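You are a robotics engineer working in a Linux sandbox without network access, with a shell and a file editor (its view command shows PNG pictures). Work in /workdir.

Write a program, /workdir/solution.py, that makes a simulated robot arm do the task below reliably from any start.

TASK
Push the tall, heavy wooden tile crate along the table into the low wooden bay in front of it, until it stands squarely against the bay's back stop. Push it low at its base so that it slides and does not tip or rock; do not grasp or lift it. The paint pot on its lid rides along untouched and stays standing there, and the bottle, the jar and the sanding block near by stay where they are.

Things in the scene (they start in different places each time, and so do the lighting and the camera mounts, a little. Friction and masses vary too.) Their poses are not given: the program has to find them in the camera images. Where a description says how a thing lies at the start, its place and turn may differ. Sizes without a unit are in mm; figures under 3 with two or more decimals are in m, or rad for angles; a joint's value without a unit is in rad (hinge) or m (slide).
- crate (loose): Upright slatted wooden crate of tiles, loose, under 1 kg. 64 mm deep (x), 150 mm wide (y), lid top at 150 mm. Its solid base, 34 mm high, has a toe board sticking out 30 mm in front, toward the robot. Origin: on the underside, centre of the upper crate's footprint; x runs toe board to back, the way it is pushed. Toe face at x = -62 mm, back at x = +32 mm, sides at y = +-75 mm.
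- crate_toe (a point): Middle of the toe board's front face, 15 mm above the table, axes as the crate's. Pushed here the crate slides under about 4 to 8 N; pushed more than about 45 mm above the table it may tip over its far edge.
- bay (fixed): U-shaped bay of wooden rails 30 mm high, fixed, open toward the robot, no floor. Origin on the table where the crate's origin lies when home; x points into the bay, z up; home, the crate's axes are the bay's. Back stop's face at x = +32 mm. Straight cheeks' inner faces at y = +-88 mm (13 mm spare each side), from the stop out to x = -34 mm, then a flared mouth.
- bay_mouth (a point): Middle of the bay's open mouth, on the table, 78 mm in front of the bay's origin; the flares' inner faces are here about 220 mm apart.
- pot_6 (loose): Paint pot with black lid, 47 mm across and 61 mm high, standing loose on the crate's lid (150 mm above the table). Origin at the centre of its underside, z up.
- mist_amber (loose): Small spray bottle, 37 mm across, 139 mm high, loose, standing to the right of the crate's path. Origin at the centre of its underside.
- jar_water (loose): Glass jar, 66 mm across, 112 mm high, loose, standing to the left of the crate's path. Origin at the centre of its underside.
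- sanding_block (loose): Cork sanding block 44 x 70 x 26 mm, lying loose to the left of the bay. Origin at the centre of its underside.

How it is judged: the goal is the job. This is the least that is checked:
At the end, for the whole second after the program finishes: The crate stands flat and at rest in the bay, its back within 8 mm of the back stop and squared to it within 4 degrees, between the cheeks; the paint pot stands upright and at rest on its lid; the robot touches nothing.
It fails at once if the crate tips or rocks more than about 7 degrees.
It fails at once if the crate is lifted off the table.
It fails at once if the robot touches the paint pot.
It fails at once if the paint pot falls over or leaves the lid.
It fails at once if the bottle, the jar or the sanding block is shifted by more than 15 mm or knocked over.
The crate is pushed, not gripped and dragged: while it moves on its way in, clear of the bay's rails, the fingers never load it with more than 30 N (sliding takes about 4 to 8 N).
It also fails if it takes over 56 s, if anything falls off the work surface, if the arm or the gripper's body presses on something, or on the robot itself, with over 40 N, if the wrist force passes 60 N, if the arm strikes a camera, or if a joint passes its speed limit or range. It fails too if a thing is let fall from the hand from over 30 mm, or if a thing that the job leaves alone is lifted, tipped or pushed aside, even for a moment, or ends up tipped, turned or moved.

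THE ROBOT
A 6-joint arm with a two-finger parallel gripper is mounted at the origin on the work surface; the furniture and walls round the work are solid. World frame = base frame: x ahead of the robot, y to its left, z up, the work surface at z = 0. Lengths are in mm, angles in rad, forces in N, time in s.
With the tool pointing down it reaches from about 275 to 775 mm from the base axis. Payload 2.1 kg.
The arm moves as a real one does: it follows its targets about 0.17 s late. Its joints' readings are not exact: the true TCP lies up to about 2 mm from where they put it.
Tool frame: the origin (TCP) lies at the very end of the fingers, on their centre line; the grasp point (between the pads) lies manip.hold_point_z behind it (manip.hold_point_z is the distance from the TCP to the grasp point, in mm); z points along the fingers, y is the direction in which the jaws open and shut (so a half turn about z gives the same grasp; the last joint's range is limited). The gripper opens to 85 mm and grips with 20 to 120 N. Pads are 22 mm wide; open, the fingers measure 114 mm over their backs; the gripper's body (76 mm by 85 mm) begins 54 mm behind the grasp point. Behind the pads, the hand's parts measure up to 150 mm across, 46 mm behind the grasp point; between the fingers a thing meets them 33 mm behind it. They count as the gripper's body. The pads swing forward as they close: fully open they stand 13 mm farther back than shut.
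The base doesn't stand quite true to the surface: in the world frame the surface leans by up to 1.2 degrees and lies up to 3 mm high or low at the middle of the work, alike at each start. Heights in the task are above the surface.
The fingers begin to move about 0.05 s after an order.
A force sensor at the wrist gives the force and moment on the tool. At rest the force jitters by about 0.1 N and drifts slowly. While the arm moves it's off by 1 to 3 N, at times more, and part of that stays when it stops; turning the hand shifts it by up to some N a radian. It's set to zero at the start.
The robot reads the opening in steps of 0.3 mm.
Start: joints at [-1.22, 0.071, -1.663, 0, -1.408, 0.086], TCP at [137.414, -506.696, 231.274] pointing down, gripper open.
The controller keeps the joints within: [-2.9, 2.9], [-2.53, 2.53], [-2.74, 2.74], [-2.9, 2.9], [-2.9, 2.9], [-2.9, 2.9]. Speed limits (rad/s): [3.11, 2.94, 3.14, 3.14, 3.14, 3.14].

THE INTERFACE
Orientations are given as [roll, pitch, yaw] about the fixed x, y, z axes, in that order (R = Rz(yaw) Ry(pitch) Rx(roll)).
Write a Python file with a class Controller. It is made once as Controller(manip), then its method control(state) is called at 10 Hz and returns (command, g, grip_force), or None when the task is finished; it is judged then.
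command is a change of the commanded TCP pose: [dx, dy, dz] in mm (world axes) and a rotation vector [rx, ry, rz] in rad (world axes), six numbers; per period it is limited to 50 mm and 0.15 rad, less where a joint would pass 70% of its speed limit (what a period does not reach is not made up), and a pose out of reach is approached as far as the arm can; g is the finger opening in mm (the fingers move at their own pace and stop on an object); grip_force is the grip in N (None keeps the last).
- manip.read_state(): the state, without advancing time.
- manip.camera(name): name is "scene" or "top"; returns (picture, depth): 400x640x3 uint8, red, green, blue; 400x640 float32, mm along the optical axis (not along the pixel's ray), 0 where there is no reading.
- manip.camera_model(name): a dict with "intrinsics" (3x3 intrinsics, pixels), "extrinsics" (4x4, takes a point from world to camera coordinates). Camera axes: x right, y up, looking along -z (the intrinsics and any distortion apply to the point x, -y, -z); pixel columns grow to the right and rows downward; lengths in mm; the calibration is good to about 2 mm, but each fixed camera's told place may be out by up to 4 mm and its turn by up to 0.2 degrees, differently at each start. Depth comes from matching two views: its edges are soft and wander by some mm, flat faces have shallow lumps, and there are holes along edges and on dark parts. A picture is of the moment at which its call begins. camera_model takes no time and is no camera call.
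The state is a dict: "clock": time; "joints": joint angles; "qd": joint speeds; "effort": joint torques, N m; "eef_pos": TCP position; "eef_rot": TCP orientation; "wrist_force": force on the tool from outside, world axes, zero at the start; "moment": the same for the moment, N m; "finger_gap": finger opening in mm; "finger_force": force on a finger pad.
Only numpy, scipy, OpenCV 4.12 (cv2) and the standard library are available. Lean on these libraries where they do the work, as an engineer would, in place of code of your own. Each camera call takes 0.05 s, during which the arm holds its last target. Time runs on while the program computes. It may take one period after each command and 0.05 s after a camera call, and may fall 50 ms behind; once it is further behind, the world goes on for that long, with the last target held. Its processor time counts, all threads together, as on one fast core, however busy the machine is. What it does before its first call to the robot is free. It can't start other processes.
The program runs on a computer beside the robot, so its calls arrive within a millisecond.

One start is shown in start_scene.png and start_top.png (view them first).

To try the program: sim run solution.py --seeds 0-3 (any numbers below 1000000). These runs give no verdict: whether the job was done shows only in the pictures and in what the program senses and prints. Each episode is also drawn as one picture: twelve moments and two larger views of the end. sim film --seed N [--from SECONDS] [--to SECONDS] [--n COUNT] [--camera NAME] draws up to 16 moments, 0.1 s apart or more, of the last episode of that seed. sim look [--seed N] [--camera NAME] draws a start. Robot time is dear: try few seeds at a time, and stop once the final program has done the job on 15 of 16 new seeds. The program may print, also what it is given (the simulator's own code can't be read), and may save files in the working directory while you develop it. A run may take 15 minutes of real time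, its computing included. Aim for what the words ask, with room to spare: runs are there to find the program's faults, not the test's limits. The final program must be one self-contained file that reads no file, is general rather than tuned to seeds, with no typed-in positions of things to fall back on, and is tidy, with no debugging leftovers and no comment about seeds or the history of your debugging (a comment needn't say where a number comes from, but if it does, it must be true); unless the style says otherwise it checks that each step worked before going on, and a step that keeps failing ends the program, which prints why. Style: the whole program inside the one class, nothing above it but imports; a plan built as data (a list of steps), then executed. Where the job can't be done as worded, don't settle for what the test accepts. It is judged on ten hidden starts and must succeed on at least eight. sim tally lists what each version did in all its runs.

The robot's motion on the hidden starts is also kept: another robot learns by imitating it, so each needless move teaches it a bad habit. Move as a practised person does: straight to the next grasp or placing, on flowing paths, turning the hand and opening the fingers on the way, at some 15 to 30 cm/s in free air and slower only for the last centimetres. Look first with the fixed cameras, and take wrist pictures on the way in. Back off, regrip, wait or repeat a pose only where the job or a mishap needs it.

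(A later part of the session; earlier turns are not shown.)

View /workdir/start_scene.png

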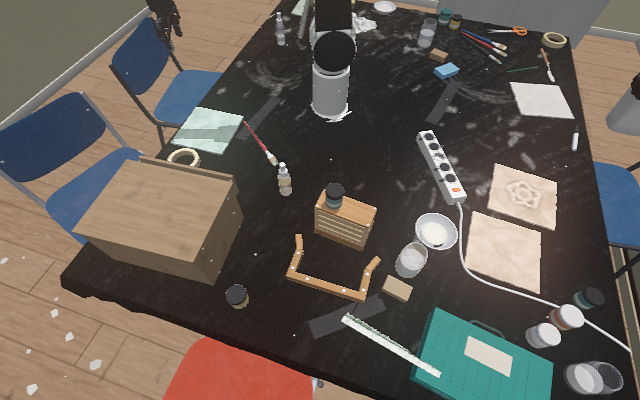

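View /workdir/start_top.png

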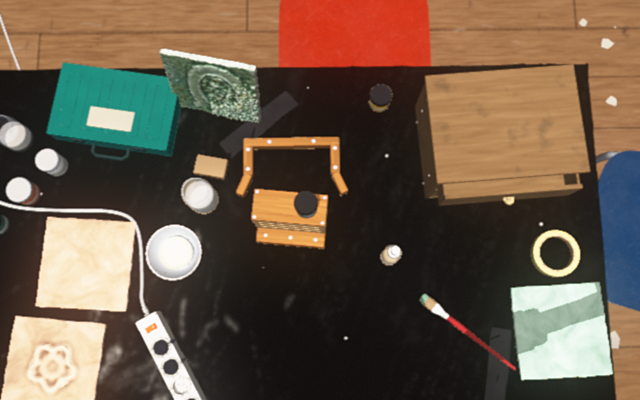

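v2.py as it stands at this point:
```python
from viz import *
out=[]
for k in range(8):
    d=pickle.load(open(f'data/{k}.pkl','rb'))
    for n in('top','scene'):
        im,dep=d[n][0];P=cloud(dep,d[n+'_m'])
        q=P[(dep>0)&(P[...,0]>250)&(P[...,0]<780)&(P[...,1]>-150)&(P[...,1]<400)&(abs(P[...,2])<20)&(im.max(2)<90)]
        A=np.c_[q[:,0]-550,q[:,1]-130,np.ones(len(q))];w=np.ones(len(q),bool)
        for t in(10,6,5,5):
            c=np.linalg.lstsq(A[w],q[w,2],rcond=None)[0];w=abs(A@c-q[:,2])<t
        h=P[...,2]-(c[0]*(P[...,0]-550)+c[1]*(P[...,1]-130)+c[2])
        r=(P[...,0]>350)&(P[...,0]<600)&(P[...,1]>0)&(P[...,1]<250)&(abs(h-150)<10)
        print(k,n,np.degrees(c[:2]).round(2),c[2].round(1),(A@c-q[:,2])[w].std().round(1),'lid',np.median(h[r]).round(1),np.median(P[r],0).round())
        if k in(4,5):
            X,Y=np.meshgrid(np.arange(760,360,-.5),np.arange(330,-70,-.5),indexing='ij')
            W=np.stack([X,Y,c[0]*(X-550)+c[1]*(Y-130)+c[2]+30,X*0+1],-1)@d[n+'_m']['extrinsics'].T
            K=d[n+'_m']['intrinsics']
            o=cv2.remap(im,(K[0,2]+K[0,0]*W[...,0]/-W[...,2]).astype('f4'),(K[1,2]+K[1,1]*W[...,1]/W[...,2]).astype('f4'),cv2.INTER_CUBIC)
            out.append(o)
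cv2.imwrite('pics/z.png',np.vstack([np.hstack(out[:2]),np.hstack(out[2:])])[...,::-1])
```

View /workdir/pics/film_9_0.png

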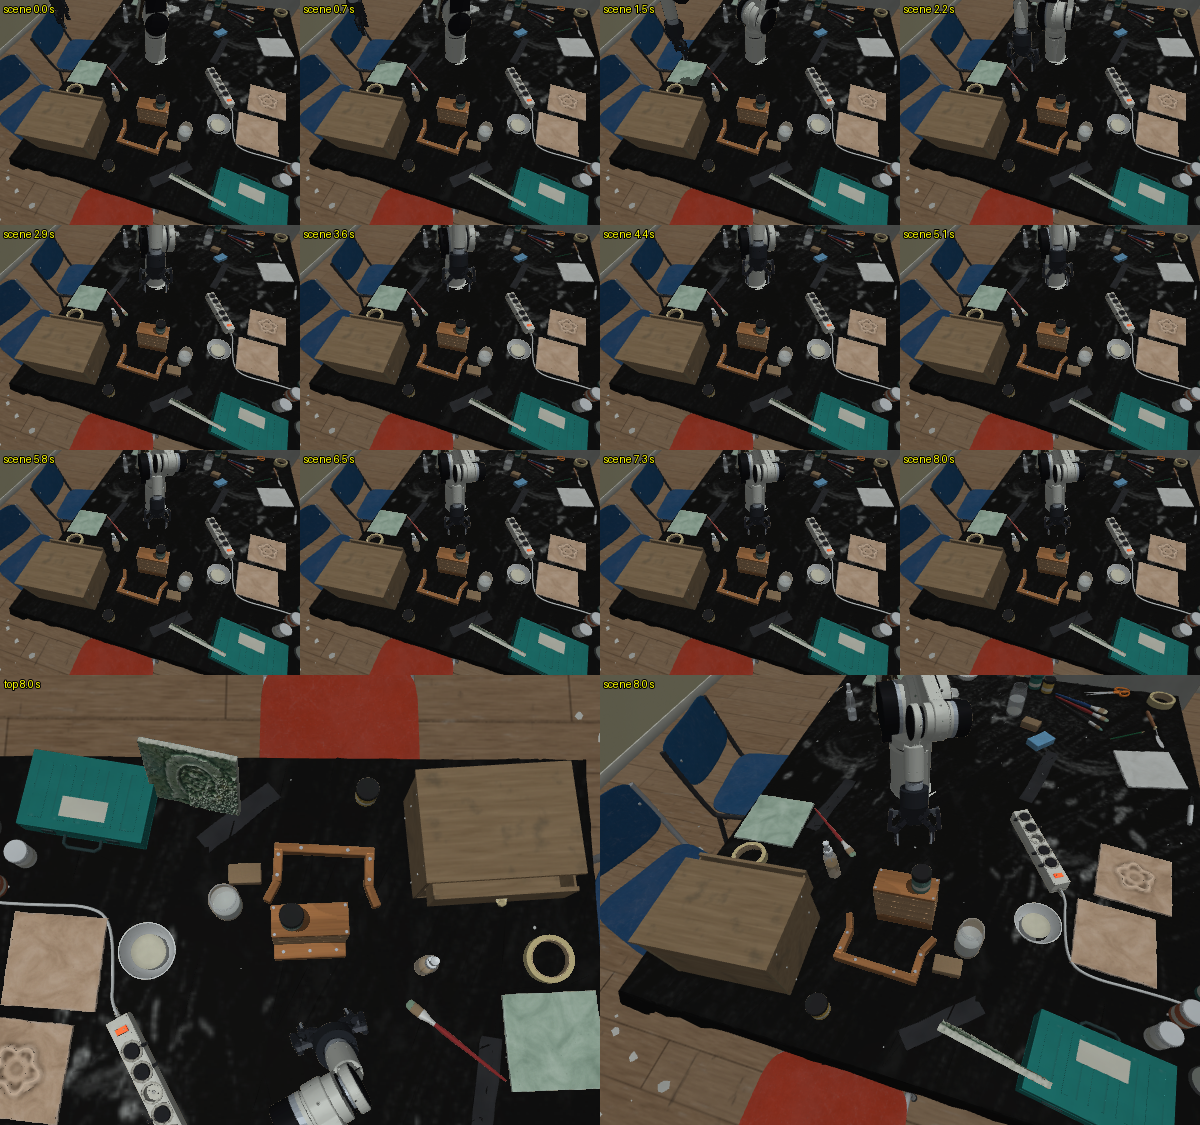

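```bash
cd /workdir; cat > solution.py <<'E'
import cv2
import numpy as np
from scipy.interpolate import BSpline
from scipy.optimize import least_squares
from scipy.spatial import cKDTree
from scipy.spatial.transform import Rotation


class Controller:
    """Pushes the crate into the bay with the two open fingertips on its toe board.

    A planar pose is (x, y, yaw); a hand pose is the TCP's (x, y, z, yaw, lean), where
    lean tilts the fingers forward from straight down. Units are mm, rad, N and s.
    """

    class StepFailed(Exception):
        """A step did not have its intended effect."""

    # Shapes in their own frames, as convex prisms: (footprint corners, height).
    LID_HEIGHT, RAIL_HEIGHT, POT_HEIGHT, TOE_X = 150.0, 30.0, 61.0, -62.0
    CRATE = [([(-32, -75), (32, -75), (32, 75), (-32, 75)], LID_HEIGHT),
             ([(TOE_X, -75), (32, -75), (32, 75), (TOE_X, 75)], 34.0)]
    BAY = [([(32, -108), (52, -108), (52, 108), (32, 108)], RAIL_HEIGHT),
           ([(-34, 88), (52, 88), (52, 108), (-34, 108)], RAIL_HEIGHT),
           ([(-34, -88), (52, -88), (52, -108), (-34, -108)], RAIL_HEIGHT),
           ([(-34, 88), (-26, 105), (-70, 127), (-78, 110)], RAIL_HEIGHT),
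           ([(-34, -88), (-26, -105), (-70, -127), (-78, -110)], RAIL_HEIGHT)]

    # The open hand in the tool frame: its leading fingertip edge, and spheres round it.
    OPENING = 85.0
    FINGERTIP = np.array([11.0, 0.0, -13.0])
    HAND = np.array([(0, 48, -25, 16), (0, -48, -25, 16), (0, 48, -65, 28), (0, -48, -65, 28),
                     (0, 0, -105, 48), (0, 0, -160, 48), (0, 0, -220, 48)], float)
    LEAN = 0.35            # keeps the gripper's body and the wrist off the crate and the pot
    PUSH_HEIGHT = 19.0
    STANDOFF = 10.0        # fingertip gap to the toe board at which the reach ends
    CLEARANCE = 25.0

    PERIOD = 0.1
    AIR_SPEED, PUSH_SPEED, TOUCH_SPEED, SEAT_SPEED = 280.0, 100.0, 40.0, 8.0
    AIR_ACCEL, PUSH_ACCEL = 500.0, 160.0
    BUMP_FORCE, JAM_FORCE, SEAT_FORCE = 10.0, 20.0, 5.0
    ATTEMPTS = 3

    def __init__(self, manip):
        self.manip = manip
        self.state = None
        self.target = None      # commanded hand pose
        self.speed = 0.0        # speed that one move hands on to the next
        self.table = None       # plane z = a x + b y + c, as (a, b, c)
        self.views = {}         # per camera: its model, and the table and the bay as it sees them
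        self.crate = self.bay = self.obstacles = None
        self.hold = None        # the crate's planar pose relative to the pushing hand
        self.sliding_force = 0.0

        push_home = [
            ("push to the bay's mouth", self.push, (-60.0, self.PUSH_SPEED)),
            ("see that the crate follows", self.check_following, ()),
            ("push up to the stop", self.push, (-3.0, self.SEAT_SPEED)),
            ("seat against the stop", self.seat, ()),
            ("withdraw", self.withdraw, ()),
            ("see that the crate is home", self.check_home, ()),
        ]
        plan = [
            ("find the crate and the bay", self.survey, ()),
            ("reach behind the toe board", self.reach, ()),
        ] + push_home
        recovery = [
            ("withdraw", self.withdraw, ()),
            ("find the crate again", self.refind, ()),
            ("return to the toe board", self.return_to_toe, ()),
        ] + push_home
        self.commands = self.execute(plan, recovery)

    # ------------------------------------------------------------------ execution

    def control(self, state):
        self.state = state
        if self.target is None:
            self.target = np.r_[state["eef_pos"], state["eef_rot"][2], 0.0]
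        return next(self.commands, None)

    def execute(self, plan, recovery):
        """Runs the plan; after a mishap runs the recovery, a limited number of times."""
        for _ in range(self.ATTEMPTS):
            try:
                for name, step, arguments in plan:
                    yield from step(*arguments) or ()
                print("Done: the crate is home and the pot stands on its lid.")
                return
            except self.StepFailed as failure:
                print(f"Step '{name}' failed: {failure}.")
                if self.hold is not None:
                    plan = recovery
        if self.hold is not None:
            yield from self.withdraw()
        print(f"Giving up after {self.ATTEMPTS} attempts.")

    # ---------------------------------------------------------------------- steps

    def survey(self):
        """Locates the table, the crate, the bay and the obstacles with both cameras."""
        shots = {}
        for name in ("top", "scene"):
            view = self.views[name] = dict(self.manip.camera_model(name))
            points, wood, outline = self.shoot(name)
            view["table"] = self.fit_table(points)
            points[:, 2] -= self.surface(view["table"], points)
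            shots[name] = points, wood, outline
        points = np.vstack([shot[0] for shot in shots.values()])
        wood = points[np.concatenate([shot[1] for shot in shots.values()])]
        crate = self.match(wood[abs(wood[:, 2] - self.LID_HEIGHT) < 12], self.CRATE[:1], "crate")
        bay = self.match(wood[abs(wood[:, 2] - self.RAIL_HEIGHT + 5) < 13], self.BAY, "bay")

        crates = []
        for name, (_, _, outline) in shots.items():
            view = self.views[name]
            crates.append(self.fit_outline(view, outline, self.CRATE, crate, self.BAY, bay))
            view["bay"] = self.fit_outline(view, outline, self.BAY, bay, self.CRATE, crates[-1])
        bays = [view["bay"] for view in self.views.values()]
        first, second = (self.relative(*pair) for pair in zip(bays, crates))
        if np.any(abs(first - second) > (10, 10, 0.07)):
            raise self.StepFailed("the two cameras disagree about the crate's place")
        self.crate, self.bay = np.mean(crates, axis=0), np.mean(bays, axis=0)

        # The cameras' height errors exceed the 3 mm by which the surface can be off.
        self.table = np.mean([view["table"] for view in self.views.values()], axis=0)
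        level = self.surface(self.table, (self.crate + self.bay) / 2)
        self.table[2] += np.clip(level / 2, -3, 3) - level

        # Obstacles are whatever stands on the table, less the arm and the toe board.
        raised = points[points[:, 2] > 15][::2]
        along, across = self.to_frame((0, 0, np.arctan2(*self.target[1::-1])), raised).T
        arm = (abs(across) < 170) & (along > -300)
        toe = (np.all(abs(self.to_frame(self.crate, raised)) < (80, 90), axis=1)
               & (raised[:, 2] < 50))
        self.obstacles = cKDTree(raised[~arm & ~toe], balanced_tree=False)

    def reach(self):
        """Swings round in one curve, as low as the obstacles allow, to just before the toe."""
        start, end = self.target, self.pushing_pose(self.crate, self.STANDOFF)
        behind = self.pushing_pose(self.crate, self.STANDOFF + 28)
        bearing = (np.arctan2(start[1], start[0]) + np.arctan2(behind[1], behind[0])) / 2
        middle = (start + behind) / 2
        middle[:2] = np.hypot(*end[:2]) * np.array([np.cos(bearing), np.sin(bearing)])
        for height in range(100, 340, 30):
            middle[2] = max(height, (start[2] + height) / 2)
            above = np.r_[behind[:2], height, behind[3:]]
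            path = self.curve([start, middle, above, behind, end])
            if self.clearance(path) >= self.CLEARANCE:
                break
        else:
            raise self.StepFailed("there is no clear way to the toe board")
        yield from self.approach(path)

    def return_to_toe(self):
        end = self.pushing_pose(self.crate, self.STANDOFF)
        behind = self.pushing_pose(self.crate, self.STANDOFF + 15)
        yield from self.approach(self.curve([self.target, behind, end]))

    def push(self, goal_x, end_speed):
        """Slides the crate to goal_x on the bay's centre line, squaring it on the way."""
        x, y, yaw = self.relative(self.bay, self.compose(self.planar(self.target), self.hold))
        xs = np.linspace(x, max(goal_x, x + 1), 80)
        gap = 0.0 if self.sliding_force else self.STANDOFF
        if goal_x - x < 10 + gap and goal_x < -10:
            return
        share = np.clip((xs - x - gap) / max(xs[-1] - x - gap, 1), 0, 1)
        left = 1 - (share + share ** 2 * (3 - 2 * share)) / 2
        hand = self.relative(self.hold, np.zeros(3))
        ys = y * left + (np.tan(yaw) * np.minimum(xs - x, gap)) * left
        path = np.array([self.low_pose(self.compose(self.compose(self.bay, pose), hand))
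                         for pose in zip(xs, ys, yaw * left)])
        limits = np.where(xs - x < 1.5 * gap, self.TOUCH_SPEED, self.PUSH_SPEED)
        forces = []
        for command in self.follow(path, limits, self.PUSH_ACCEL, end_speed):
            yield command
            forces.append(self.push_force())
            if np.linalg.norm(self.state["wrist_force"]) > self.JAM_FORCE:
                raise self.StepFailed("the crate is blocked")
        self.sliding_force = np.median(forces[len(forces) // 3:])

    def check_following(self):
        """Looks while pushing on, and takes up any slip between the hand and the crate."""
        hand = self.measured_hand()
        expected = self.compose(hand, self.hold)
        seen, _ = self.look(expected)
        if np.any(abs(self.relative(expected, seen)) > (15, 25, 0.1)):
            raise self.StepFailed("the crate does not follow the fingers")
        self.hold[:2] = self.relative(hand, seen)[:2]

    def seat(self):
        """Creeps on until the back stop is felt."""
        end = self.low_pose(self.compose(self.planar(self.target), (14.0, 0.0, 0.0)))
        path = np.linspace(self.target, end, 30)
        for command in self.follow(path, self.SEAT_SPEED, self.PUSH_ACCEL, self.SEAT_SPEED):
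            if self.push_force() > self.sliding_force + self.SEAT_FORCE:
                return
            yield command
        raise self.StepFailed("the back stop was not felt")

    def withdraw(self):
        """Draws straight back off the toe board, then a little up."""
        if self.withdrawn:
            return
        hand = self.planar(self.target)
        back, clear = (self.low_pose(self.compose(hand, (-d, 0.0, 0.0))) for d in (25.0, 45.0))
        clear[2] += 30
        self.speed, self.withdrawn = 0.0, True
        yield from self.follow(self.curve([self.target, back, clear]),
                               self.AIR_SPEED, self.AIR_ACCEL, 0.0)

    def refind(self):
        self.crate, _ = self.look(self.crate)

    def check_home(self):
        self.crate, points = self.look(self.bay)
        x, y, yaw = self.relative(self.bay, self.crate)
        print(f"Crate in the bay: x {x:.1f} mm, y {y:.1f} mm, turn {np.degrees(yaw):.1f} deg.")
        if abs(x) > 5 or abs(y) > 15 or abs(yaw) > np.radians(2.5):
            raise self.StepFailed("the crate is not square against the stop")
        over_lid = np.all(abs(self.to_frame(self.crate, points)) < (32, 75), axis=1)
        pot_top = abs(points[:, 2] - self.LID_HEIGHT - self.POT_HEIGHT) < 8
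        if np.count_nonzero(over_lid & pot_top) < 30:
            raise self.StepFailed("the pot is not seen standing on the lid")
E
cat > part2.py <<'E'

    # --------------------------------------------------------------------- motion

    def approach(self, path):
        """Follows a free-air path that ends at the standoff, ready to push on."""
        for command in self.follow(path, self.AIR_SPEED, self.AIR_ACCEL, self.TOUCH_SPEED):
            yield command
            if np.linalg.norm(self.state["wrist_force"]) > self.BUMP_FORCE:
                raise self.StepFailed("the hand met something on its way")
        if np.linalg.norm(self.state["eef_pos"] - self.target[:3]) > 30:
            raise self.StepFailed("the hand did not arrive")
        self.hold = self.relative(self.planar(self.pushing_pose(self.crate, 0.0)), self.crate)
        self.sliding_force, self.withdrawn = 0.0, False

    def follow(self, path, limit, accel, end_speed):
        """Yields the commands that run along a path of hand poses at a smooth speed."""
        steps = np.diff(path[:, :3], axis=0)
        lengths = np.linalg.norm(steps, axis=1)
        bends = np.linalg.norm(np.diff(steps / lengths[:, None], axis=0), axis=1) / lengths[1:]
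        speeds = np.minimum(limit, np.r_[self.speed, np.sqrt(accel / (bends + 1e-9)), end_speed])
        for i, length in enumerate(lengths):
            speeds[i + 1] = min(speeds[i + 1], np.sqrt(speeds[i] ** 2 + 2 * accel * length))
        for i, length in reversed(list(enumerate(lengths))):
            speeds[i] = min(speeds[i], np.sqrt(speeds[i + 1] ** 2 + 2 * accel * length))
        times = np.r_[0, np.cumsum(2 * lengths / (speeds[:-1] + speeds[1:]))]
        self.speed = speeds[-1]
        for time in np.linspace(0, times[-1], int(np.ceil(times[-1] / self.PERIOD)) + 1)[1:]:
            pose = np.array([np.interp(time, times, column) for column in path.T])
            turn = self.orientation(pose) * self.orientation(self.target).inv()
            command = np.r_[pose[:3] - self.target[:3], turn.as_rotvec()]
            self.target = pose
            yield command, self.OPENING, None

    @staticmethod
    def curve(poses):
        """A smooth path from the first pose to the last, rounding off those between."""
        knots = np.r_[0, 0, np.linspace(0, 1, len(poses) - 1), 1, 1]
        return BSpline(knots, np.array(poses), 2)(np.linspace(0, 1, 200))

    def clearance(self, path):
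        """The least gap between the hand and the obstacles along a path."""
        poses = path[::3]
        centres = poses[:, None, :3] + np.einsum(
            "nij,kj->nki", self.orientation(poses).as_matrix(), self.HAND[:, :3])
        centres[..., 2] -= self.surface(self.table, centres)
        distances, _ = self.obstacles.query(centres, k=[4], distance_upper_bound=100)
        return np.min(distances[..., 0] - self.HAND[:, 3])

    def pushing_pose(self, crate, gap):
        """The hand pose whose fingertips stand a gap before the middle of the toe board."""
        ahead = self.fingertip()[0]
        return self.low_pose(self.compose(crate, (self.TOE_X - gap - ahead, 0.0, 0.0)))

    def low_pose(self, planar):
        """The hand pose at a planar pose, with the fingertips at pushing height."""
        z = self.surface(self.table, planar) + self.PUSH_HEIGHT - self.fingertip()[2]
        return np.array([planar[0], planar[1], z, planar[2], self.LEAN])

    def fingertip(self):
        return self.orientation(np.array([0, 0, 0, 0, self.LEAN])).apply(self.FINGERTIP)

    def measured_hand(self):
        return np.r_[self.state["eef_pos"][:2], self.state["eef_rot"][2]]

    def push_force(self):
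        yaw = self.target[3]
        return -np.dot(self.state["wrist_force"][:2], (np.cos(yaw), np.sin(yaw)))

    # ----------------------------------------------------------------- perception

    def shoot(self, name):
        """Takes a picture: world points, which of them are wood, and the wood's outline."""
        picture, depth = self.manip.camera(name)
        view = self.views[name]
        (fx, _, cx), (_, fy, cy), _ = view["intrinsics"]
        wood = cv2.subtract(picture[..., 0], picture[..., 2]) > 30
        rows, columns = np.nonzero(depth > 0)
        d = depth[rows, columns]
        local = np.c_[(columns - cx) / fx * d, (cy - rows) / fy * d, -d]
        points = (local - view["extrinsics"][:3, 3]) @ view["extrinsics"][:3, :3]
        near = (points[:, 0] > 0) & (np.hypot(points[:, 0], points[:, 1]) < 900)
        outline = np.vstack([np.argwhere(wood[1:] != wood[:-1]) + (0.5, 0),
                             np.argwhere(wood[:, 1:] != wood[:, :-1]) + (0, 0.5)])[:, ::-1]
        return points[near], wood[rows, columns][near], outline

    def look(self, guess):
        """The crate's pose, taken relative to the bay in one scene picture, and the points."""
        view = self.views["scene"]
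        points, _, outline = self.shoot("scene")
        guess = self.compose(view["bay"], self.relative(self.bay, guess))
        seen = self.fit_outline(view, outline, self.CRATE, guess, self.BAY, view["bay"])
        return self.compose(self.bay, self.relative(view["bay"], seen)), points

    def fit_table(self, points):
        radius = np.hypot(points[:, 0], points[:, 1])
        low = points[(abs(points[:, 2]) < 25) & (radius > 275) & (radius < 775)
                     & (points[:, 0] > abs(points[:, 1]))][::5]
        if len(low) < 500:
            raise self.StepFailed("the table is not seen")
        design, flat = np.c_[low[:, :2], np.ones(len(low))], np.ones(len(low), bool)
        for tolerance in (10, 6, 4, 4, 4):
            plane = np.linalg.lstsq(design[flat], low[flat, 2], rcond=None)[0]
            flat = abs(design @ plane - low[:, 2]) < tolerance
        return plane

    def match(self, points, shape, label):
        """A rough planar pose: where the shape's footprint best matches points from above."""
        cell, half = 5.0, 34
        if len(points) < 100:
            raise self.StepFailed(f"the {label} is not seen")
        corner = points[:, :2].min(axis=0) - (half + 1) * cell
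        cells = np.rint((points[:, :2] - corner) / cell).astype(int)
        grid = np.zeros(cells.max(axis=0)[::-1] + half + 2, np.float32)
        grid[cells[:, 1], cells[:, 0]] = 1
        best_score, best_pose = 0.0, None
        for yaw in np.radians(np.arange(-44, 45, 4)):
            inside = np.zeros((2 * half + 1, 2 * half + 1), np.float32)
            for footprint, _ in shape:
                corners = self.from_frame((0, 0, yaw), np.array(footprint)) / cell + half
                cv2.fillConvexPoly(inside, np.rint(corners * 16).astype(np.int32), 1, shift=4)
            template = (2 * inside - cv2.dilate(inside, np.ones((9, 9)))) / inside.sum()
            _, score, _, at = cv2.minMaxLoc(cv2.matchTemplate(grid, template, cv2.TM_CCORR))
            if score > best_score:
                best_score, best_pose = score, np.r_[corner + (np.array(at) + half) * cell, yaw]
        if best_score < 0.35:
            raise self.StepFailed(f"the {label} is not seen")
        return best_pose

    def fit_outline(self, view, outline, shape, guess, other_shape, other_pose):
        """Refines a planar pose until the shape's silhouette lies on the wood's outline."""
        def misfit(values, pixels):
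            return self.silhouette_distance(view, shape, values[:3], pixels) - values[3]

        corners = np.vstack([self.project(view, prism, guess) for prism in shape])
        outline = outline[np.all((outline > corners.min(axis=0) - 15)
                                 & (outline < corners.max(axis=0) + 15), axis=1)]
        outline = outline[self.silhouette_distance(view, other_shape, other_pose, outline) > 2.5]
        values = np.r_[guess, 0.0]      # the last value absorbs the blur of the edges
        for band in (7.0, 2.0):
            pixels = outline[abs(misfit(values, outline)) < band]
            if len(pixels) < 80:
                raise self.StepFailed("too little of the wood's outline is seen")
            values = least_squares(misfit, values, args=(pixels,), loss="cauchy", f_scale=band / 4,
                                   x_scale=(2, 2, 0.03, 1), ftol=1e-4, max_nfev=15).x
        return values[:3]

    def silhouette_distance(self, view, shape, pose, pixels):
        """Signed distance of pixels from the shape's silhouette, positive outside."""
        distances = []
        for prism in shape:
            corners = self.project(view, prism, pose)
            hull = corners[cv2.convexHull(corners.astype(np.float32), returnPoints=False)[:, 0]]
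            normals = (np.roll(hull, -1, axis=0) - hull)[:, ::-1] * (1, -1)
            normals /= np.linalg.norm(normals, axis=1, keepdims=True)
            distances.append(np.max(pixels @ normals.T - np.sum(hull * normals, axis=1), axis=1))
        return np.min(distances, axis=0)

    def project(self, view, prism, pose):
        """The pixels of a prism's corners when it stands on the table at a planar pose."""
        footprint, height = prism
        xy = self.from_frame(pose, np.array(footprint))
        foot = np.c_[xy, self.surface(view["table"], xy)]
        corners = np.vstack([foot, foot + height * np.r_[-view["table"][:2], 1.0]])
        local = corners @ view["extrinsics"][:3, :3].T + view["extrinsics"][:3, 3]
        image = (local * (1, -1, -1)) @ view["intrinsics"].T
        return image[:, :2] / image[:, 2:]

    # ------------------------------------------------------------------- geometry

    @staticmethod
    def surface(plane, points):
        return points[..., :2] @ plane[:2] + plane[2]

    @staticmethod
    def orientation(pose):
        yaw, lean = pose[..., 3], pose[..., 4]
        return Rotation.from_euler("xyz", np.stack([np.full_like(yaw, np.pi), -lean, yaw], -1))

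    @staticmethod
    def planar(pose):
        return pose[[0, 1, 3]]

    @staticmethod
    def from_frame(frame, points):
        c, s = np.cos(frame[2]), np.sin(frame[2])
        return points[..., :2] @ np.array([[c, s], [-s, c]]) + frame[:2]

    @staticmethod
    def to_frame(frame, points):
        c, s = np.cos(frame[2]), np.sin(frame[2])
        return (points[..., :2] - frame[:2]) @ np.array([[c, -s], [s, c]])

    def compose(self, frame, pose):
        return np.r_[self.from_frame(frame, np.asarray(pose)), frame[2] + pose[2]]

    def relative(self, frame, pose):
        return np.r_[self.to_frame(frame, pose), pose[2] - frame[2]]
E
cat part2.py >> solution.py; rm part2.py
cat > off.py <<'E'
import pickle,time,numpy as np,cv2
from solution import Controller
np.set_printoptions(precision=1,suppress=True,linewidth=200)
cv2.setNumThreads(1)
class M:
    def __init__(s,d): s.d=d;s.i=0
    def camera(s,n): return s.d[n][s.i]
    def camera_model(s,n): return s.d[n+'_m']
D=lambda p:np.r_[p[:2],np.degrees(p[2])]
class C(Controller):
    def fit_outline(s,view,outline,shape,guess,*a):
        r=super().fit_outline(view,outline,shape,guess,*a); s.fits.append((view,outline,shape,r,guess)); return r
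    def approach(s,path): s.path=path; return ()
tiles=[]
for k in range(8):
    d=pickle.load(open(f'data/{k}.pkl','rb'));c=C(M(d));c.fits=[];st=d['st'];c.state=st
    c.target=np.r_[st['eef_pos'],st['eef_rot'][2],0];t=time.process_time();c.survey();t1=time.process_time()
    list(c.reach());t2=time.process_time()
    f=[x[3] for x in c.fits];c.manip.i=1
    s,_=c.look(c.crate+[8,-8,.05]);t3=time.process_time()
    print(k,'crate',D(c.crate),'bay',D(c.bay),'rel top',D(c.relative(f[1],f[0])),'scene',D(c.relative(f[3],f[2])),'look',D(c.relative(c.bay,s)),'dcam',D(f[1]-f[3]),'lvl %.1f'%c.surface(c.table,c.crate),np.array([t1-t,t2-t1,t3-t2])*1e3)
    p=c.path;r=np.hypot(p[:,0],p[:,1]);print('   clear %.0f'%c.clearance(p),'zs',p[::25,2],'r',r[::25], 'coarse err',D(c.fits[0][4]-f[0]),D(c.fits[1][4]-f[1]))
    if k in(2,5):
      for n,j in(('top',0),('scene',2)):
        im=cv2.resize(d[n][0][0],None,fx=5,fy=5,interpolation=cv2.INTER_NEAREST);cs=[]
        for view,o,shape,r,_ in c.fits[j:j+2]:
            for pr in shape:
                q=c.project(view,pr,r);cs.append(q);cv2.polylines(im,[cv2.convexHull(np.rint(q*5+2).astype('i4'))],True,(0,255,0))
        for u in o: cv2.circle(im,tuple(np.rint(u*5+2).astype(int).tolist()),1,(0,128,255),-1)
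        u,v=(np.vstack(cs).mean(0)*5).astype(int);tiles.append(im[v-400:v+400,u-400:u+400])
cv2.imwrite('pics/z.png',np.vstack([np.hstack(tiles[:2]),np.hstack(tiles[2:])])[...,::-1])
E
OMP_NUM_THREADS=1 python3 off.py
```

View /workdir/pics/z.png

```text
Traceback (most recent call last):
  File "/workdir/off.py", line 18, in <module>
    list(c.reach());t2=time.process_time()
    ~~~~^^^^^^^^^^^
  File "/workdir/solution.py", line 153, in reach
    raise self.StepFailed("there is no clear way to the toe board")
solution.Controller.StepFailed: there is no clear way to the toe board
```

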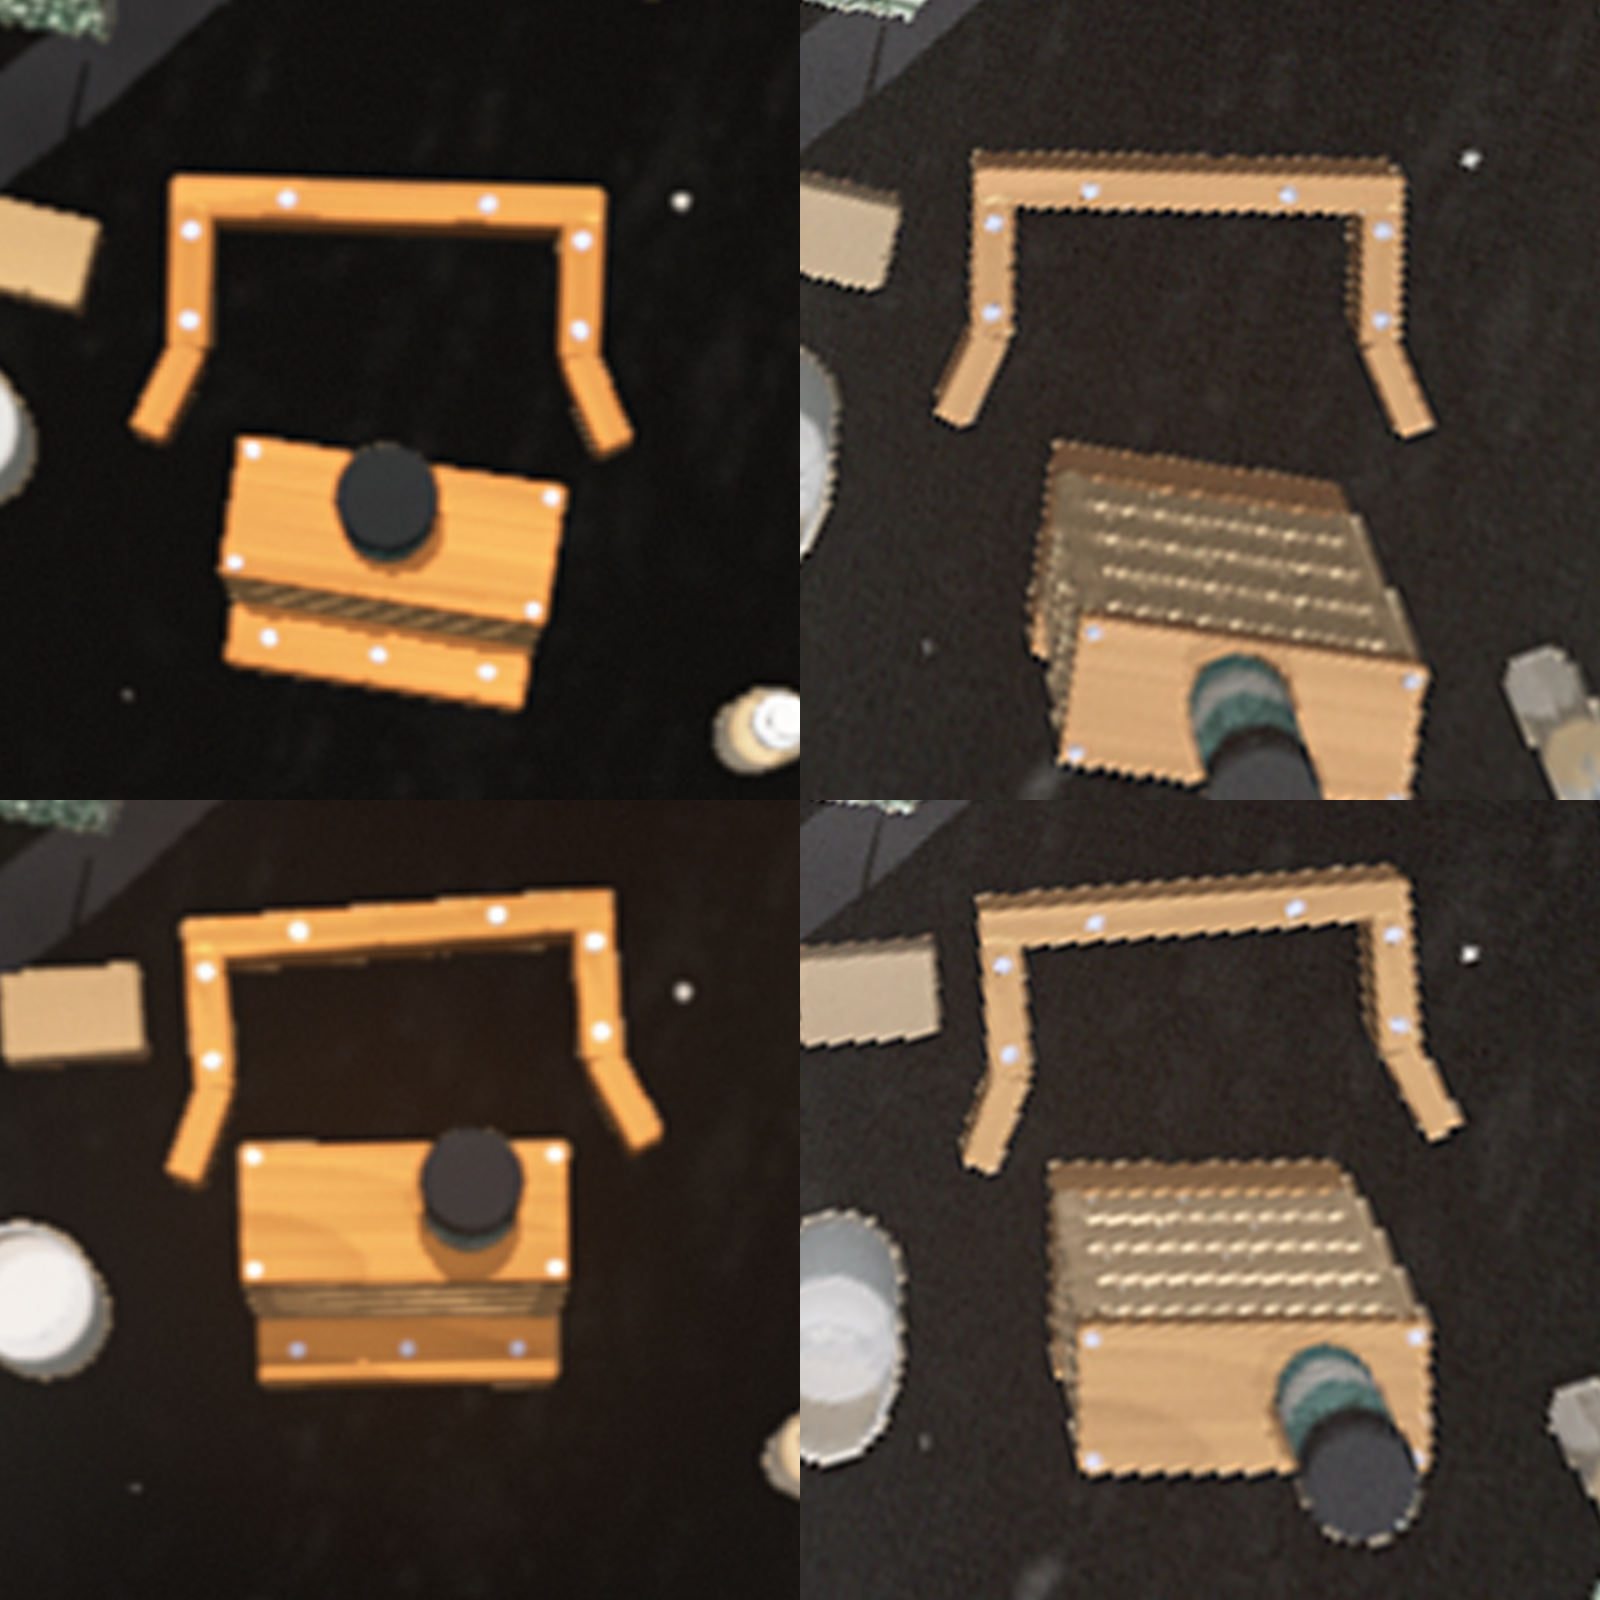

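```bash
cd /workdir; python3 - <<'E'
s=open('solution.py').read()
s=s.replace("if self.clearance(path) >= self.CLEARANCE:","if self.clearance(path[path[:, 2] > end[2] + 20]) >= self.CLEARANCE:")
open('solution.py','w').write(s)
s=open('off.py').read()
s=s.replace("    def approach","    def clearance(s,p):\n        r=super().clearance(p);print('%.0f'%r,end=' ');return r\n    def approach").replace("list(c.reach());t2","c.path=np.zeros((1,5))\n    try: list(c.reach())\n    except Exception as e: print(e)\n    t2")
open('off.py','w').write(s)
E
OMP_NUM_THREADS=1 python3 off.py
```

View /workdir/pics/z.png

```text
10 12 10 10 11 11 11 10 there is no clear way to the toe board
0 crate [493.8 130.6   0.1] bay [647.4 156.6   8.2] rel top [-155.3   -4.6   -7.6] scene [-156.1   -2.9   -8.5] look [-156.1   -2.9   -8.5] dcam [-1.8 -2.2 -0.2] lvl 1.3 [404.4  10.8  75.8]
inf    clear inf zs [0.] r [0.] coarse err [ 1.5  4.1 -0.5] [ 3.1  3.  -0.1]
24 26 1 crate [500.2 126.6   2.4] bay [629.6  95.2  -2.7] rel top [-130.5   24.7    5.2] scene [-131.1   25.7    5.2] look [-131.2   25.7    5.1] dcam [ 6.5 -1.7 -0. ] lvl 1.8 [389.9   3.7  96.7]
18    clear 18 zs [230.9 196.4 169.2 148.  120.2  82.   40.   14.2] r [524.8 419.  396.6 391.  401.7 412.1 414.7 423.9] coarse err [-0.2  1.  -2.4] [-1.1 -1.6 -1.2]
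16 18 18 19 21 21 23 22 there is no clear way to the toe board
2 crate [476.1  83.4  12.2] bay [618.4 126.5  15. ] rel top [-148.9   -5.2   -2. ] scene [-148.3   -4.7   -3.6] look [-148.2   -4.5   -2.2] dcam [-4.   5.1 -0.2] lvl -0.3 [462.1   9.6  77.1]
inf    clear inf zs [0.] r [0.] coarse err [ 6.4  0.5 -0.8] [ 2.2 -0.4  1.2]
11 13 12 12 12 11 11 10 there is no clear way to the toe board
3 crate [517.2 167.6 -11.6] bay [654.9 151.   -1.3] rel top [-137.9   12.5  -10. ] scene [-138.1   14.8  -10.6] look [-138.1   14.7  -10.5] dcam [ 3.1 -2.7 -0.5] lvl 1.1 [438.8  12.5  77.1]
inf    clear inf zs [0.] r [0.] coarse err [ 0.4  3.2 -0.4] [2.2 1.6 1.5]
11 13 10 10 13 12 15 13 there is no clear way to the toe board
4 crate [481.5 132.5  -8.9] bay [619.6 136.1  -1.4] rel top [-138.7   -7.7   -7.2] scene [-137.3   -6.6   -7.8] look [-137.3   -6.7   -7.8] dcam [-2.3  1.  -0.8] lvl 1.1 [383.9  12.7  84.8]
inf    clear inf zs [0.] r [0.] coarse err [ 1.7 -2.2  1. ] [3.1 0.3 1.9]
15 13 12 11 11 10 11 9 there is no clear way to the toe board
5 crate [533.7 126.5  -0. ] bay [658.4 128.3   4.4] rel top [-123.9    7.6   -4.1] scene [-125.1    8.1   -4.7] look [-125.1    8.2   -4.7] dcam [-2.6 -0.7 -0.1] lvl 2.2 [396.4  11.9  78.6]
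inf    clear inf zs [0.] r [0.] coarse err [ 1.4  3.6 -0.2] [ 1.7  1.  -0.4]
13 14 15 16 17 18 18 19 there is no clear way to the toe board
6 crate [527.7 142.7  -8.2] bay [684.5 156.9   2.7] rel top [-157.1   -7.   -10.6] scene [-157.5   -6.6  -11. ] look [-157.5   -6.4  -11. ] dcam [-3.2  1.3 -0.2] lvl -0.1 [452.1  12.   80.1]
inf    clear inf zs [0.] r [0.] coarse err [3.2 0.9 0.1] [ 1.7 -1.8  1.4]
18 20 19 18 18 18 18 17 there is no clear way to the toe board
7 crate [498.7 163.3   8.9] bay [647.8 144.1   1.5] rel top [-148.3   22.5    7.4] scene [-148.8   23.5    7.6] look [-148.8   23.5    7.6] dcam [3.3 0.1 0.1] lvl 1.3 [428.8  10.2  76.5]
inf    clear inf zs [0.] r [0.] coarse err [-1.9  4.3 -0.9] [ 2.  -1.  -1.5]
```

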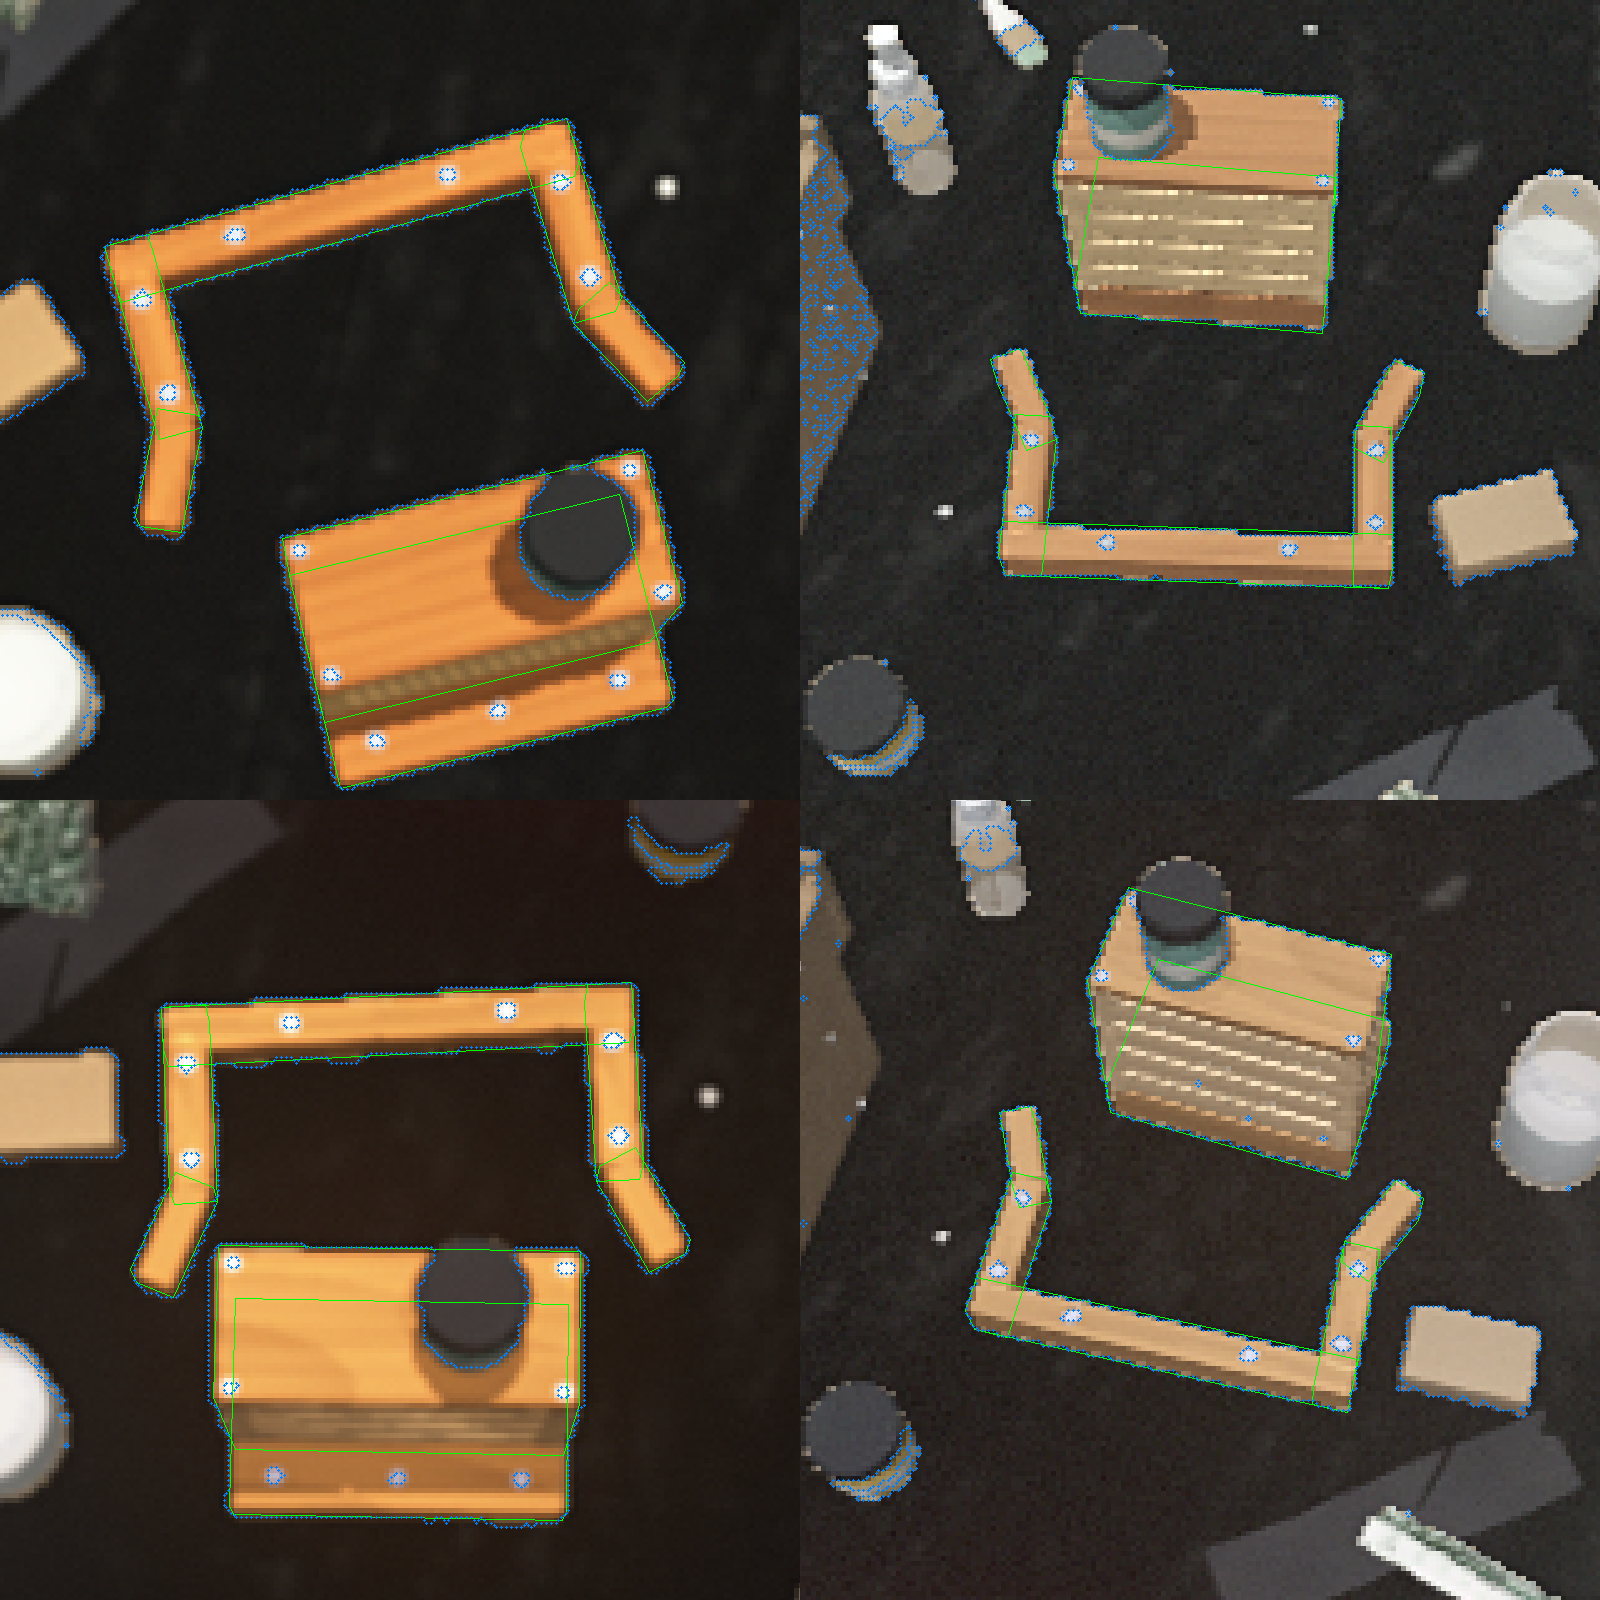

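```bash
cd /workdir; python3 - <<'E'
s=open('solution.py').read()
def rep(a,b):
    global s
    assert s.count(a)==1,a
    s=s.replace(a,b)
def between(a,b,new):
    global s
    i=s.index(a);j=s.index(b,i);s=s[:i]+new+s[j:]
between('        shots = {}','        crate = self.match','''        outlines, clouds, wood = {}, {}, []
        for name in ("top", "scene"):
            view = self.views[name] = dict(self.manip.camera_model(name))
            picture, depth = self.manip.camera(name)
            points, colours = self.cloud(view, picture, depth)
            view["table"] = self.fit_table(points)
            points[:, 2] -= self.surface(view["table"], points)
            outlines[name], clouds[name] = self.outline(picture), points
            wood.append(points[self.is_wood(colours)])
        wood = np.vstack(wood)
''')
rep("for name, (_, _, outline) in shots.items():","for name, outline in outlines.items():")
rep("raised = points[points[:, 2] > 15][::2]",'raised = clouds["top"][clouds["top"][:, 2] > 15]')
between('    def shoot','    def fit_table','''    @staticmethod
    def is_wood(colours):
        return colours[..., 0].astype(np.int16) - colours[..., 2] > 30

    def outline(self, picture):
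        """The pixel positions (column, row) at which wood borders on something else."""
        wood = self.is_wood(picture)
        return np.vstack([np.argwhere(wood[1:] != wood[:-1]) + (0.5, 0),
                          np.argwhere(wood[:, 1:] != wood[:, :-1]) + (0, 0.5)])[:, ::-1]

    @staticmethod
    def cloud(view, picture, depth):
        """World points in front of the robot, from every second pixel, and their colours."""
        (fx, _, cx), (_, fy, cy), _ = view["intrinsics"]
        rows, columns = 2 * np.array(np.nonzero(depth[::2, ::2] > 0))
        d = depth[rows, columns]
        local = np.c_[(columns - cx) / fx * d, (cy - rows) / fy * d, -d]
        points = (local - view["extrinsics"][:3, 3]) @ view["extrinsics"][:3, :3]
        near = (points[:, 0] > 0) & (np.hypot(points[:, 0], points[:, 1]) < 900)
        return points[near], picture[rows[near], columns[near]]

    def locate_crate(self, picture, guess):
        """The crate's pose, measured relative to the bay in a picture of the scene camera."""
        view = self.views["scene"]
        guess = self.compose(view["bay"], self.relative(self.bay, guess))
        seen = self.fit_outline(view, self.outline(picture), self.CRATE, guess,
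                                self.BAY, view["bay"])
        return self.compose(self.bay, self.relative(view["bay"], seen))

''')
rep('seen, _ = self.look(expected)','seen = self.locate_crate(self.manip.camera("scene")[0], expected)')
between('    def refind','        x, y, yaw = self.relative(self.bay, self.crate)','''    def refind(self):
        self.crate = self.locate_crate(self.manip.camera("scene")[0], self.crate)

    def check_home(self):
        picture, depth = self.manip.camera("scene")
        self.crate = self.locate_crate(picture, self.crate)
''')
rep('''        over_lid = np.all(abs(self.to_frame(self.crate, points)) < (32, 75), axis=1)
        pot_top = abs(points[:, 2] - self.LID_HEIGHT - self.POT_HEIGHT) < 8
        if np.count_nonzero(over_lid & pot_top) < 30:''','''        view = self.views["scene"]
        points, _ = self.cloud(view, picture, depth)
        over_lid = np.all(abs(self.to_frame(self.crate, points)) < (40, 80), axis=1)
        heights = points[:, 2] - self.surface(view["table"], points) - self.LID_HEIGHT
        if np.count_nonzero(over_lid & (abs(heights - self.POT_HEIGHT) < 8)) < 10:''')
rep('[::5]\n','\n')
rep("cell, half = 5.0, 34","cell, half = 6.0, 29")
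rep("np.ones((9, 9))","np.ones((7, 7))")
rep("if len(points) < 100","if len(points) < 50")
rep("(-60.0, self.PUSH_SPEED)","(-42.0, self.PUSH_SPEED)")
rep('"push to the bay\'s mouth"','"push in between the cheeks"')
between('    def push(self','    def check_following','''    def push(self, goal_x, end_speed):
        """Slides the crate to goal_x on the bay's centre line, squaring it on the way."""
        start = self.relative(self.bay, self.compose(self.planar(self.target), self.hold))
        touch = self.compose(start, (self.gap, 0.0, 0.0))
        distance = goal_x - touch[0]
        if distance < 2:
            return
        # A crate that is already near the goal is only turned and shifted as far as it will go.
        shift = np.clip(-touch[1:], *np.outer((-1, 1), (0.35, 0.004)) * distance)
        share = np.linspace(0, 1, 80)
        eased = (share + share ** 2 * (3 - 2 * share)) / 2
        poses = touch + np.c_[share * distance, np.outer(eased, shift)]
        if self.gap:
            poses = np.vstack([np.linspace(start, touch, 10, endpoint=False), poses])
        hand = self.relative(self.hold, np.zeros(3))
        path = np.array([self.low_pose(self.compose(self.compose(self.bay, pose), hand))
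                         for pose in poses])
        limits = np.where(poses[:, 0] < touch[0] + self.gap / 3, self.TOUCH_SPEED, self.PUSH_SPEED)
        self.gap, forces = 0.0, []
        for command in self.follow(path, limits, self.PUSH_ACCEL, end_speed):
            yield command
            forces.append(self.push_force())
            if np.linalg.norm(self.state["wrist_force"]) > self.JAM_FORCE:
                raise self.StepFailed("the crate is blocked")
        self.sliding_force = np.median(forces[len(forces) // 3:])

''')
rep("self.sliding_force, self.withdrawn = 0.0, False","self.gap = self.STANDOFF")
rep("""        self.sliding_force = 0.0
""","""        self.gap = 0.0          # distance the fingertips have yet to go to touch the toe board
        self.sliding_force = 0.0
""")
rep("the crate's planar pose relative to the pushing hand","the crate's planar pose relative to the hand, while pushing")
rep("""        if self.withdrawn:
            return
        hand = self.planar(self.target)
""","""        if self.hold is None:
            return
        self.crate, self.hold = self.compose(self.measured_hand(), self.hold), None
        hand = self.planar(self.target)
""")
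rep("self.speed, self.withdrawn = 0.0, True","self.speed = 0.0")
between('        for _ in range(self.ATTEMPTS)','    # -------','''        for _ in range(self.ATTEMPTS):
            try:
                for name, step, arguments in plan:
                    yield from step(*arguments) or ()
                print("Done: the crate is home and the pot stands on its lid.")
                return
            except self.StepFailed as failure:
                print(f"Step '{name}' failed: {failure}.")
            if self.hold is not None:
                yield from self.withdraw()
            if self.pushed:
                plan = recovery
        print(f"Giving up after {self.ATTEMPTS} attempts.")

''')
rep("""        if self.hold is None:
            return
        self.crate, self.hold""","        self.crate, self.hold")
rep("""            ("withdraw", self.withdraw, ()),
            ("find the crate again""","""            ("find the crate again""")
rep("self.gap = self.STANDOFF","self.gap, self.pushed = self.STANDOFF, True")
rep("        self.sliding_force = 0.0\n","        self.sliding_force = 0.0\n        self.pushed = False\n")
open('solution.py','w').write(s)
s=open('off.py').read()
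s=s.replace("s,_=c.look(","s=c.locate_crate(d['scene'][1][0],").replace("    def approach","    def match(s,*a): return super().match(*a)\n    def approach")
open('off.py','w').write(s)
E
sed 's/        if best_score < 0.35/        print("score %.2f"%best_score,end=" ")\n&/' solution.py > /tmp/solution.py; cp off.py /tmp/off.py;  OMP_NUM_THREADS=1 python3 /tmp/off.py
```

```text
score 0.76 score 0.84 59 0 crate [493.8 130.6   0.1] bay [647.3 156.6   8.2] rel top [-155.3   -4.7   -7.6] scene [-156.1   -2.9   -8.5] look [-156.1   -2.9   -8.5] dcam [-1.8 -2.2 -0.2] lvl 1.3 [377.1   3.1  55.9]
35    clear 35 zs [230.9 186.2 150.8 123.9  95.8  63.5  31.2  11.5] r [524.8 415.3 392.  386.6 397.7 408.5 411.  420. ] coarse err [ 4.5  0.8 -0.5] [ 0.7  2.  -0.1]
score 0.76 score 0.75 39 1 crate [500.2 126.6   2.4] bay [629.6  95.2  -2.7] rel top [-130.4   24.6    5.1] scene [-131.1   25.7    5.2] look [-131.2   25.7    5.1] dcam [ 6.5 -1.7 -0. ] lvl 1.9 [422.8   3.   63.3]
39    clear 39 zs [230.9 186.2 150.8 123.9  95.9  63.8  31.8  12.2] r [524.8 419.  396.7 391.1 401.7 412.2 414.7 423.9] coarse err [ 1.7 -2.  -2.4] [0.9 1.4 2.8]
score 0.75 score 0.77 63 2 crate [476.1  83.4  12.2] bay [618.4 126.5  15. ] rel top [-148.9   -5.2   -2. ] scene [-148.3   -4.7   -3.6] look [-148.2   -4.5   -2.2] dcam [-4.   5.1 -0.2] lvl -0.3 [444.5   3.5  52.6]
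36    clear 36 zs [230.9 186.2 150.8 123.9  95.6  63.   30.3  10.3] r [524.8 408.  372.4 363.4 369.8 377.1 379.5 389. ] coarse err [ 4.5 -3.4 -0.8] [-0.8  1.9  1.2]
score 0.73 score 0.82 19 38 3 crate [517.3 167.6 -11.6] bay [654.9 151.   -1.3] rel top [-137.8   12.5  -10. ] scene [-138.1   14.8  -10.6] look [-138.1   14.7  -10.5] dcam [ 3.1 -2.7 -0.5] lvl 1.0 [340.7   4.3  46.3]
38    clear 38 zs [230.9 196.4 169.2 148.  120.   81.4  38.9  12.9] r [524.8 431.2 423.6 422.6 439.2 453.7 456.2 463.9] coarse err [-2.7  5.3 -0.4] [-2.8  3.5  1.5]
score 0.76 score 0.89 18 37 4 crate [481.5 132.5  -8.9] bay [619.6 136.1  -1.4] rel top [-138.7   -7.7   -7.2] scene [-137.3   -6.6   -7.8] look [-137.2   -6.7   -7.8] dcam [-2.3  1.  -0.8] lvl 1.1 [362.5   4.9  50.4]
34    clear 34 zs [230.9 196.4 169.2 148.  120.1  81.6  39.3  13.3] r [524.8 408.7 384.5 380.1 392.7 404.4 406.9 415.1] coarse err [5.8 1.4 1. ] [-1.3  1.3  1.9]
score 0.78 score 0.84 16 33 5 crate [533.7 126.5  -0. ] bay [658.4 128.2   4.4] rel top [-123.9    7.6   -4.1] scene [-125.1    8.1   -4.7] look [-125.1    8.2   -4.7] dcam [-2.6 -0.7 -0.1] lvl 2.2 [369.    6.6  50.8]
33    clear 33 zs [230.9 196.4 169.2 148.  120.2  82.   40.   14.3] r [524.8 438.  426.3 422.3 434.1 445.4 448.  457.1] coarse err [ 3.6 -4.1 -0.2] [-0.6 -1.  -0.4]
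score 0.77 score 0.82 31 6 crate [527.7 142.7  -8.2] bay [684.5 156.9   2.7] rel top [-157.1   -7.1  -10.6] scene [-157.5   -6.6  -11. ] look [-157.5   -6.4  -11. ] dcam [-3.2  1.3 -0.2] lvl -0.1 [374.2   2.3  54.2]
31    clear 31 zs [230.9 186.2 150.8 123.9  95.5  62.8  30.   10. ] r [524.8 435.2 425.8 423.4 437.6 450.5 453.  461.4] coarse err [1.4 3.  0.1] [3.7 1.2 1.4]
score 0.73 score 0.72 31 7 crate [498.7 163.3   8.9] bay [647.8 144.1   1.5] rel top [-148.4   22.5    7.4] scene [-148.8   23.5    7.6] look [-148.8   23.5    7.6] dcam [3.3 0.1 0.1] lvl 1.3 [328.    3.3  52.8]
31    clear 31 zs [230.9 186.2 150.8 123.9  95.8  63.5  31.3  11.6] r [524.8 419.9 400.9 396.  408.2 419.8 422.5 431.8] coarse err [-1.   3.3 -0.9] [-3.  -4.2 -1.5]
```

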